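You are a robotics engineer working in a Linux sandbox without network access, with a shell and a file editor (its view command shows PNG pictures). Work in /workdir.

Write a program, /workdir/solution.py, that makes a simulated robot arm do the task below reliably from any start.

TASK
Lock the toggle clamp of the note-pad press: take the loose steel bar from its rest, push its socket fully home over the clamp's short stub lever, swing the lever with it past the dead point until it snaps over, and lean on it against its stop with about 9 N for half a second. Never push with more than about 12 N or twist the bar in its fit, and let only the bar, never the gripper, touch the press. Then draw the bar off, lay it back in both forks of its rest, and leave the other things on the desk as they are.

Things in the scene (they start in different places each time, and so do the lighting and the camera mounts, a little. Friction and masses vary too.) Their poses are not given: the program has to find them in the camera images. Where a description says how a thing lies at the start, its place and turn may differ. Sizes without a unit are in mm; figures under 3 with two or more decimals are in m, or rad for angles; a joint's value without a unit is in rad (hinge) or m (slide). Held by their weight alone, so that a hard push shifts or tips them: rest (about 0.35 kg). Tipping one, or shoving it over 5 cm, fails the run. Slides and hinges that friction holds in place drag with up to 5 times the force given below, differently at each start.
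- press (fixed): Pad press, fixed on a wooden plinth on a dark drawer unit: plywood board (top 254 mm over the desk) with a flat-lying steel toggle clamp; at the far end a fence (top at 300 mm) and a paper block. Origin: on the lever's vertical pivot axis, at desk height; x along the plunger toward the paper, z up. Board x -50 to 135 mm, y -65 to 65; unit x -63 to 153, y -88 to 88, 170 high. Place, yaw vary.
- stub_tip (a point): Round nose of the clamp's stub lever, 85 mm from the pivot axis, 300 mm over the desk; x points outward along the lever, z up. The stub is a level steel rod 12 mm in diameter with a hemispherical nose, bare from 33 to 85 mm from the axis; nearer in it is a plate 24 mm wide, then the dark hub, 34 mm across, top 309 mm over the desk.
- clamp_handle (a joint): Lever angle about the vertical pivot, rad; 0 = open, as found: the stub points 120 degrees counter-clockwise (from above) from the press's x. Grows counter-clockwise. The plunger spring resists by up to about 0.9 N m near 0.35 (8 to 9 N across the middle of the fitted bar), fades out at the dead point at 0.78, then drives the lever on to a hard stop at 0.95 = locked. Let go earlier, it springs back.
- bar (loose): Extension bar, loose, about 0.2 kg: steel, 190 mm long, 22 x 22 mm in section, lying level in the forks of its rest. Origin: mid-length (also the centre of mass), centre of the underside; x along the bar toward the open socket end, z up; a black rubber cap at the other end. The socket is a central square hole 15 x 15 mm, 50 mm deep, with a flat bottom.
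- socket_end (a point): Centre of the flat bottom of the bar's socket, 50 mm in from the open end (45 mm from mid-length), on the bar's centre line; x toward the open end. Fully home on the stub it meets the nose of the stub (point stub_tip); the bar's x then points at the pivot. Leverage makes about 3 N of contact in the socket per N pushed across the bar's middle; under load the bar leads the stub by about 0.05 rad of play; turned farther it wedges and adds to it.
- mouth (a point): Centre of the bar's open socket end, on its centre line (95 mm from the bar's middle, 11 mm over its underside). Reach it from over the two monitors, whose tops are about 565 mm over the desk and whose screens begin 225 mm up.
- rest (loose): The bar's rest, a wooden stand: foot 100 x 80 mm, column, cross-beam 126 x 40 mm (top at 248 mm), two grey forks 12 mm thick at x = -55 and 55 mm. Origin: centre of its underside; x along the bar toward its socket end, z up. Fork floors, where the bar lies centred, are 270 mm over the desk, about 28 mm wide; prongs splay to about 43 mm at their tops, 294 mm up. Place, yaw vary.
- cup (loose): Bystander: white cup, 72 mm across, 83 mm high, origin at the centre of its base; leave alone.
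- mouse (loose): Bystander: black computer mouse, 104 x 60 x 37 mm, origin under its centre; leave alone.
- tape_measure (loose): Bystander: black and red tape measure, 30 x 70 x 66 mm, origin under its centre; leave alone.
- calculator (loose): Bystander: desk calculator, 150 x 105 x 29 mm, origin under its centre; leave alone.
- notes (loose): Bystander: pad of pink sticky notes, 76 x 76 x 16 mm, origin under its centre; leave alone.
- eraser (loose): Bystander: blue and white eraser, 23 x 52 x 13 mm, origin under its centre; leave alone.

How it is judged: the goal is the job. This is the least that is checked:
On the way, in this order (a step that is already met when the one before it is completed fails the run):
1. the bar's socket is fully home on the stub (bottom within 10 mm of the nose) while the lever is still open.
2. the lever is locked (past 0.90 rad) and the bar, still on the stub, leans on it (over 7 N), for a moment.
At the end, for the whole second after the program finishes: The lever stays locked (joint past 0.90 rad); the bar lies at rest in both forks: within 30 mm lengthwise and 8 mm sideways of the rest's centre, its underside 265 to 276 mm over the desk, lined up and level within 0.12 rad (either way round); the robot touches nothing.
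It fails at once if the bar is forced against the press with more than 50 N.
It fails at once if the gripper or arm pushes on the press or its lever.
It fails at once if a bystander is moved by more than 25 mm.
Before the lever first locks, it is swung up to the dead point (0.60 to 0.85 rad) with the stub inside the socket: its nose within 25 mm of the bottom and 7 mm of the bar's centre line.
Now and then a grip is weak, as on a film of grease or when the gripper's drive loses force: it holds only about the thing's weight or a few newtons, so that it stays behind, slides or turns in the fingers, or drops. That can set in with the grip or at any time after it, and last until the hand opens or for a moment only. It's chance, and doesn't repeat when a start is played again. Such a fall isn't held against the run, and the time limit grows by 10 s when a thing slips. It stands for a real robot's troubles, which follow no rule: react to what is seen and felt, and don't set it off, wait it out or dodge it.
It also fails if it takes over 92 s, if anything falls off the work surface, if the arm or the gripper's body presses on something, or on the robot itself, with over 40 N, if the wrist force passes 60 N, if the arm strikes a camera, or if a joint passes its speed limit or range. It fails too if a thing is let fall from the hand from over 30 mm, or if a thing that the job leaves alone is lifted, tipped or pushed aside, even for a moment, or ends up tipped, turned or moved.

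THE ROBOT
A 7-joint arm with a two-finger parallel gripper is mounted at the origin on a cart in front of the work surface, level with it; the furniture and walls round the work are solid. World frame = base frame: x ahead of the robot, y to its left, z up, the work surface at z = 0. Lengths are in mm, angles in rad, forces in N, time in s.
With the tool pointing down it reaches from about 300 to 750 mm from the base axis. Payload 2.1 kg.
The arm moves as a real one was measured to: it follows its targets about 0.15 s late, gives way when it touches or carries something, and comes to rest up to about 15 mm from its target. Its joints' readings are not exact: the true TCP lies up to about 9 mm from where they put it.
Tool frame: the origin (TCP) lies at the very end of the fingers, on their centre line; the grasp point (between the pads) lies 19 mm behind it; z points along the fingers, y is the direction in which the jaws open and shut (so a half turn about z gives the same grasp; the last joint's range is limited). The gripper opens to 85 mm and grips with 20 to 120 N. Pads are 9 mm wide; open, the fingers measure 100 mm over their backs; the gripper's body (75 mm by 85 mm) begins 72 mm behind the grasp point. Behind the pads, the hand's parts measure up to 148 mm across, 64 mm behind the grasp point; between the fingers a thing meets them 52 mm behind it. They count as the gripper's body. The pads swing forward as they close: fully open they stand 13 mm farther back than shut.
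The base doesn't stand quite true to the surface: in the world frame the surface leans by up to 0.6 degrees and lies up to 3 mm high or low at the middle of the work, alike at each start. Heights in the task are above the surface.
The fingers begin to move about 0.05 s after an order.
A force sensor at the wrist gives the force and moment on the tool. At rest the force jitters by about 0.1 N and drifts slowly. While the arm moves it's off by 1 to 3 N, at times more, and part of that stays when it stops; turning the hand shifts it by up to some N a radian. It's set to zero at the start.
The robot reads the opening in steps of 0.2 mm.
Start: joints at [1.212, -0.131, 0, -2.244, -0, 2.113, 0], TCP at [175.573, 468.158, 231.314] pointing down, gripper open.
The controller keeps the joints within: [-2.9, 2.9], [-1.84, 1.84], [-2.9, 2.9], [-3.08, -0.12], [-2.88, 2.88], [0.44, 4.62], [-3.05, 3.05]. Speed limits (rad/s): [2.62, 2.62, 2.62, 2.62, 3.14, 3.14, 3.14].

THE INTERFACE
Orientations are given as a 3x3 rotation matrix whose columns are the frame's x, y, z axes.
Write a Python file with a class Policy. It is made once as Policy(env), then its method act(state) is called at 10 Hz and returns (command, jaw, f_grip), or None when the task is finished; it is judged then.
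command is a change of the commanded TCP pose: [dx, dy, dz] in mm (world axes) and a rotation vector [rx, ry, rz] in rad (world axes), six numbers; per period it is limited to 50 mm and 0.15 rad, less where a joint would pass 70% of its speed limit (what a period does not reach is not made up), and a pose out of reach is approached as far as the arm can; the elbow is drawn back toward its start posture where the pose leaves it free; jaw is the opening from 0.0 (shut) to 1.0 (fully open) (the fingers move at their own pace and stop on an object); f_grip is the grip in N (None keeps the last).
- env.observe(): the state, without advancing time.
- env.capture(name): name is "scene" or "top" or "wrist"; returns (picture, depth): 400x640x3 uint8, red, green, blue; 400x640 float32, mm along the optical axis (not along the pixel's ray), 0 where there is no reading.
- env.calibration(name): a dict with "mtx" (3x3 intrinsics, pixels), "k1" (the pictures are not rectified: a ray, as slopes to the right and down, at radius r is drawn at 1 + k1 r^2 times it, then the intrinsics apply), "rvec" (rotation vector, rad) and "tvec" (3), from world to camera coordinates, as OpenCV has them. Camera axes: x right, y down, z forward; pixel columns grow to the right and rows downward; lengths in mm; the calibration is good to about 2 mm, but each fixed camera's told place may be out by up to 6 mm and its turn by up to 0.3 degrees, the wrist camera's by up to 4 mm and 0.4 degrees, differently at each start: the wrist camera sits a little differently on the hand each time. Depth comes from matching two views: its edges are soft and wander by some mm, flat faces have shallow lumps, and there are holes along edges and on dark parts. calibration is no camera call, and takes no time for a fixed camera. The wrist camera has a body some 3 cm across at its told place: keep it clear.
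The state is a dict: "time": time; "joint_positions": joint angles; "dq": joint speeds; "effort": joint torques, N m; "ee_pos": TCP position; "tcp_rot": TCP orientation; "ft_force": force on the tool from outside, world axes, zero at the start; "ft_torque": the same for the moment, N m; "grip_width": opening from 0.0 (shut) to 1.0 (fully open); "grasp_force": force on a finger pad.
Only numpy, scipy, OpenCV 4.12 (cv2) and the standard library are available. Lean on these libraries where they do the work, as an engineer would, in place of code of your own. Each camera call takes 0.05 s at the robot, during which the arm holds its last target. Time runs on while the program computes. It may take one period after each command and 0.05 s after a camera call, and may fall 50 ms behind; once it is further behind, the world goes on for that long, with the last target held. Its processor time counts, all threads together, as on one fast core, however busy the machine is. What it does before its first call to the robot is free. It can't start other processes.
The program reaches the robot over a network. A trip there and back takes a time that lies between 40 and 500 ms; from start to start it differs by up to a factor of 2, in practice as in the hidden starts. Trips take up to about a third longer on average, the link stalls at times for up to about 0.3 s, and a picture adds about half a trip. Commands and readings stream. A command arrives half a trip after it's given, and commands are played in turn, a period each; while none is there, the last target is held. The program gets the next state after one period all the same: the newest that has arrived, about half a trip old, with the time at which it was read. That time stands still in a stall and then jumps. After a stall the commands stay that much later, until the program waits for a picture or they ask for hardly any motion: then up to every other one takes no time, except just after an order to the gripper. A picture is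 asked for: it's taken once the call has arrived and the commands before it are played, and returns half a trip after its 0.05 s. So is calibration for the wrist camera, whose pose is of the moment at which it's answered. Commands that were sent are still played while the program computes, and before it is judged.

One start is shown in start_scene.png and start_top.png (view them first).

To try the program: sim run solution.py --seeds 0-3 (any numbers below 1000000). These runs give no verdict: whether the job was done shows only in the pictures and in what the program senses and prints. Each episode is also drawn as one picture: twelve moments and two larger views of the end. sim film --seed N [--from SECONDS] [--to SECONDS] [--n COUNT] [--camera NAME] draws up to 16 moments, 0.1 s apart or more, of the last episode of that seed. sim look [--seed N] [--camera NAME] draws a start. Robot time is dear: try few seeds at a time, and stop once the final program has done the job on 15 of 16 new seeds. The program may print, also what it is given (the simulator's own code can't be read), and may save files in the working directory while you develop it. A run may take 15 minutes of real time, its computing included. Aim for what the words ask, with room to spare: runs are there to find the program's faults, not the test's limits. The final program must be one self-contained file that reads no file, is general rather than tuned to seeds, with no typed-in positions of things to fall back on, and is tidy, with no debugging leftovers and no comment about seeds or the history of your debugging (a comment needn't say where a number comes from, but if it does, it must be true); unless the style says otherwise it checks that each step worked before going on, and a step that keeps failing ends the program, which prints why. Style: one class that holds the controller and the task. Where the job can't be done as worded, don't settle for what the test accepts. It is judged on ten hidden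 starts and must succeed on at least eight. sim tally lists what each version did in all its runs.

View /workdir/start_scene.png

View /workdir/start_top.png

```bash
cd /workdir; ls -la; sim --help; sim run --help; sim film --help; sim look --help; nproc; python3 -c "import numpy, scipy, cv2; print(numpy.__version__, scipy.__version__, cv2.__version__)"; python3 -c "import matplotlib; print(matplotlib.__version__)"
```

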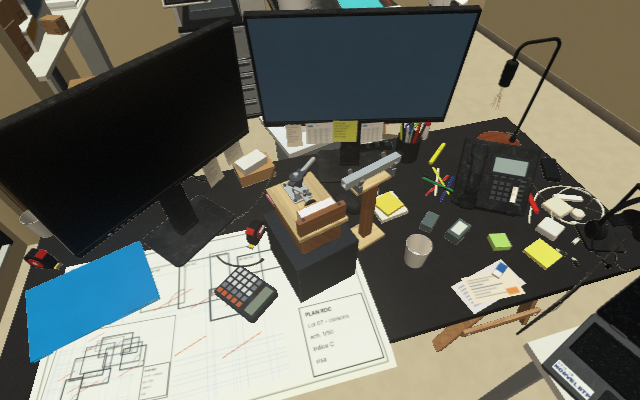

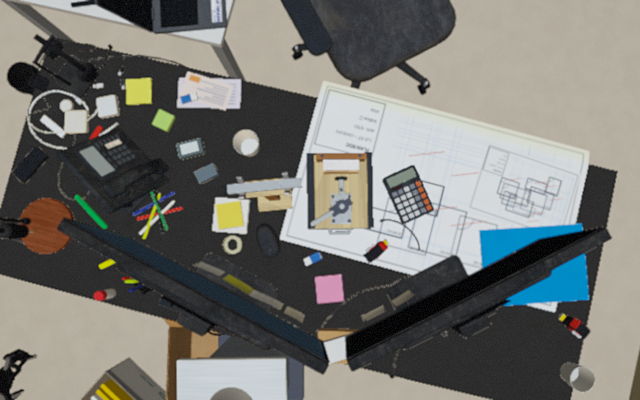

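```text
total 764
drwxr-xr-x  3 agent agent   4096 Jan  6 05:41 .
drwxr-xr-x 23 root  root    4096 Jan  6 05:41 ..
drwxr-xr-x  2 agent agent   4096 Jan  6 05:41 pics
-rw-r--r--  1 agent agent 349457 Jan  1  1970 start_scene.png
-rw-r--r--  1 agent agent 414791 Jan  1  1970 start_top.png
usage: sim [-h] {run,look,film,tally} ...

positional arguments:
  {run,look,film,tally}

options:
  -h, --help            show this help message and exit
usage: sim run [-h] [--seeds SEEDS] [--film] program

positional arguments:
  program

options:
  -h, --help     show this help message and exit
  --seeds SEEDS
  --film
usage: sim film [-h] [--seed SEED] [--from START] [--to STOP] [--n N]
                [--camera CAMERA]

options:
  -h, --help       show this help message and exit
  --seed SEED
  --from START
  --to STOP
  --n N
  --camera CAMERA
usage: sim look [-h] [--seed SEED] [--camera CAMERA]

options:
  -h, --help       show this help message and exit
  --seed SEED
  --camera CAMERA
4
2.3.5 1.16.1 4.12.0
Traceback (most recent call last):
  File "<string>", line 1, in <module>
    import matplotlib; print(matplotlib.__version__)
    ^^^^^^^^^^^^^^^^^
ModuleNotFoundError: No module named 'matplotlib'
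```

```bash
cd /workdir; mkdir -p dev data; cat > dev/grab.py <<'E'
import numpy as np, pickle, time
class Policy:
    def __init__(s, env):
        s.env=env
        d={'state':env.observe()}
        for n in ('scene','top','wrist'):
            d[n]=env.capture(n)+(env.calibration(n),)
            print(n,env.observe()['time'],d[n][2])
        print(d['state'])
        import os
        k=len(os.listdir('/workdir/data'))
        pickle.dump(d,open('/workdir/data/g%d.pkl'%k,'wb'))
    def act(s,st):
        return None
E
sim run dev/grab.py --seeds 0-3; ls data pics; sim tally
```

```text
seed 0: ran (1.77 s)
  peaks (forces smoothed over 0.04 s; joint_speed as a share of its limit): {'wrist_N': 0.03, 'joint_speed': 0.0}
  printed:
    scene 0.1167 {'mtx': array([[341.70002815,   0.        , 322.68369503],
           [  0.        , 341.70002815, 202.50466726],
           [  0.        ,   0.        ,   1.        ]]), 'k1': 0.0002690256619507698, 'rvec': array([ 2.12292042,  1.22819066, -0.4966064 ]), 'tvec': array([ -28.88501641, -336.29408952, 1460.05501769])}
    top 0.2583 {'mtx': array([[510.29912452,   0.        , 322.76302095],
           [  0.        , 510.29912452, 202.32401734],
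           [  0.        ,   0.        ,   1.        ]]), 'k1': -0.060457987052678526, 'rvec': array([ 2.18779334, -2.18199134,  0.07650039]), 'tvec': array([-260.64662957,  607.96035898, 1457.7608681 ])}
    wrist 0.45 {'mtx': array([[396.67059458,   0.        , 321.31476814],
           [  0.        , 396.67059458, 192.20806578],
           [  0.        ,   0.        ,   1.        ]]), 'k1': -0.008276766948829997, 'rvec': array([-0.54825923, -3.0206145 , -0.40052029]), 'tvec': array([  -4.86174223, -516.39705299,  277.89845614])}
    {'time': 0.0, 'joint_positions': array([ 1.21197096e+00, -1.28796905e-01,  5.58771913e-05, -2.24333931e+00,
           -3.67828242e-09,  2.11266239e+00,  5.47930526e-05]), 'dq': array([-1.03497917e-03, -4.47811628e-04, -9.04552113e-04,  1.82515232e-04,
            5.04872002e-04,  1.75546052e-03, -8.01339782e-05]), 'effort': array([  0.11672597, -26.95204933,   0.03316986,  23.35111258,
             0.68187567,   2.40720834,  -0.08723324]), 'ee_pos': array([175.5505991 , 468.13385306, 230.32902898]), 'tcp_rot': array([[ 3.51173463e-01,  9.36310190e-01, -6.53390785e-04],
           [ 9.36308531e-01, -3.51174071e-01, -1.76282811e-03],
           [-1.88000783e-03,  7.28308740e-06, -9.99998233e-01]]), 'ft_force': array([0., 0., 0.]), 'ft_torque': array([-0.00241758, -0.00156378, -0.00363643]), 'grasp_force': 0.0, 'grip_width': 0.999718969555035}
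seed 1: ran (1.67 s)
  peaks (forces smoothed over 0.04 s; joint_speed as a share of its limit): {'wrist_N': 0.03, 'joint_speed': 0.0}
  printed:
    scene 0.0917 {'mtx': array([[341.70002815,   0.        , 322.68369503],
           [  0.        , 341.70002815, 202.50466726],
           [  0.        ,   0.        ,   1.        ]]), 'k1': 0.0002690256619507698, 'rvec': array([ 2.14324192,  1.23396956, -0.45715166]), 'tvec': array([ -81.88227952, -378.5584116 , 1454.33294468])}
    top 0.2083 {'mtx': array([[510.29912452,   0.        , 322.76302095],
           [  0.        , 510.29912452, 202.32401734],
           [  0.        ,   0.        ,   1.        ]]), 'k1': -0.060457987052678526, 'rvec': array([ 2.17853447, -2.22089763,  0.05507303]), 'tvec': array([-266.29526881,  577.39981306, 1466.39444821])}
    wrist 0.3583 {'mtx': array([[396.67059458,   0.        , 321.31476814],
           [  0.        , 396.67059458, 192.20806578],
           [  0.        ,   0.        ,   1.        ]]), 'k1': -0.008276766948829997, 'rvec': array([-0.54825948, -3.02061444, -0.40052056]), 'tvec': array([  -4.86544853, -516.39896311,  277.90402555])}
    {'time': 0.0, 'joint_positions': array([ 1.21200624e+00, -1.28764575e-01,  6.68031564e-06, -2.24337442e+00,
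            9.96163351e-06,  2.11275570e+00, -1.49344640e-05]), 'dq': array([-8.87182891e-04, -7.24620049e-05,  1.02373736e-03,  1.05687075e-03,
            6.31741321e-04,  9.88282459e-04,  2.09425866e-04]), 'effort': array([  0.11829428, -26.94037961,   0.03877993,  23.36500409,
             0.69227091,   2.41169033,  -0.08741596]), 'ee_pos': array([175.55771198, 468.14139541, 230.3049161 ]), 'tcp_rot': array([[ 3.51125647e-01,  9.36328119e-01, -6.58242651e-04],
           [ 9.36326515e-01, -3.51126263e-01, -1.73338402e-03],
           [-1.85414248e-03, -7.69446370e-06, -9.99998281e-01]]), 'ft_force': array([0., 0., 0.]), 'ft_torque': array([ 0.00358846, -0.00821024,  0.00242908]), 'grasp_force': 0.0, 'grip_width': 0.999718969555035}
seed 2: ran (1.72 s)
  peaks (forces smoothed over 0.04 s; joint_speed as a share of its limit): {'wrist_N': 0.03, 'joint_speed': 0.0}
  printed:
    scene 0.1 {'mtx': array([[341.70002815,   0.        , 322.68369503],
           [  0.        , 341.70002815, 202.50466726],
           [  0.        ,   0.        ,   1.        ]]), 'k1': 0.0002690256619507698, 'rvec': array([ 2.1236361 ,  1.26812979, -0.46229422]), 'tvec': array([ -24.90724348, -367.69067019, 1454.08073492])}
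    top 0.225 {'mtx': array([[510.29912452,   0.        , 322.76302095],
           [  0.        , 510.29912452, 202.32401734],
           [  0.        ,   0.        ,   1.        ]]), 'k1': -0.060457987052678526, 'rvec': array([ 2.15106271, -2.2157639 ,  0.06777906]), 'tvec': array([-253.21024129,  600.40293207, 1485.62578123])}
    wrist 0.4 {'mtx': array([[396.67059458,   0.        , 321.31476814],
           [  0.        , 396.67059458, 192.20806578],
           [  0.        ,   0.        ,   1.        ]]), 'k1': -0.008276766948829997, 'rvec': array([-0.54825935, -3.0206146 , -0.4005204 ]), 'tvec': array([  -4.86751263, -516.40544261,  277.90829658])}
    {'time': 0.0, 'joint_positions': array([ 1.21205372e+00, -1.28763368e-01,  2.93690383e-05, -2.24334260e+00,
           -2.84188684e-05,  2.11278400e+00,  8.57552854e-06]), 'dq': array([ 0.00060576,  0.00033079,  0.00053819, -0.00055432,  0.00050697,
            0.00047258, -0.000103  ]), 'effort': array([ 1.16515444e-01, -2.69510911e+01,  2.13385938e-02,  2.33509853e+01,
            6.85072715e-01,  2.40800035e+00, -9.98558971e-02]), 'ee_pos': array([175.54047599, 468.17125297, 230.32138709]), 'tcp_rot': array([[ 3.51063636e-01,  9.36351408e-01, -6.03921445e-04],
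           [ 9.36349881e-01, -3.51064155e-01, -1.69082749e-03],
           [-1.79522387e-03,  2.81062732e-05, -9.99998388e-01]]), 'ft_force': array([0., 0., 0.]), 'ft_torque': array([ 0.00090374,  0.00471488, -0.0025679 ]), 'grasp_force': 0.0, 'grip_width': 0.999718969555035}
seed 3: ran (1.75 s)
  peaks (forces smoothed over 0.04 s; joint_speed as a share of its limit): {'wrist_N': 0.03, 'joint_speed': 0.0}
  printed:
    scene 0.1083 {'mtx': array([[341.70002815,   0.        , 322.68369503],
           [  0.        , 341.70002815, 202.50466726],
           [  0.        ,   0.        ,   1.        ]]), 'k1': 0.0002690256619507698, 'rvec': array([ 2.11140819,  1.25129081, -0.46205685]), 'tvec': array([ -55.09784021, -341.75919872, 1464.64863139])}
    top 0.2417 {'mtx': array([[510.29912452,   0.        , 322.76302095],
           [  0.        , 510.29912452, 202.32401734],
           [  0.        ,   0.        ,   1.        ]]), 'k1': -0.060457987052678526, 'rvec': array([ 2.17757929, -2.20527887,  0.05357848]), 'tvec': array([-264.42870542,  589.77672422, 1488.01539078])}
    wrist 0.425 {'mtx': array([[396.67059458,   0.        , 321.31476814],
           [  0.        , 396.67059458, 192.20806578],
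           [  0.        ,   0.        ,   1.        ]]), 'k1': -0.008276766948829997, 'rvec': array([-0.54825951, -3.02061444, -0.40052047]), 'tvec': array([  -4.8632801 , -516.40094239,  277.90138268])}
    {'time': 0.0, 'joint_positions': array([ 1.21201951e+00, -1.28769715e-01, -5.86539384e-06, -2.24334660e+00,
            5.74406984e-05,  2.11273711e+00,  1.96993623e-05]), 'dq': array([ 7.81904871e-05,  5.30268456e-04, -2.66963427e-04, -3.18993813e-04,
            1.73097799e-05, -3.93859783e-04, -2.34800299e-04]), 'effort': array([  0.12836326, -26.94610772,   0.02743123,  23.34032788,
             0.68476932,   2.41477375,  -0.08498043]), 'ee_pos': array([175.55022608, 468.1515142 , 230.31862103]), 'tcp_rot': array([[ 3.51180237e-01,  9.36307621e-01, -6.92790159e-04],
           [ 9.36306070e-01, -3.51180917e-01, -1.70508253e-03],
           [-1.83977645e-03, -4.98723421e-05, -9.99998306e-01]]), 'ft_force': array([0., 0., 0.]), 'ft_torque': array([-0.00238828, -0.00332014, -0.00507707]), 'grasp_force': 0.0, 'grip_width': 0.999718969555035}
4 run
data:
g0.pkl
g1.pkl
g2.pkl
g3.pkl

pics:
version 1, dev/grab.py: 4 runs, on seeds 0-3; peak wrist force 0 N, highest fall 0 mm, largest shift of a thing to be left alone 0 mm
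The program as it stands hasn't run.
```

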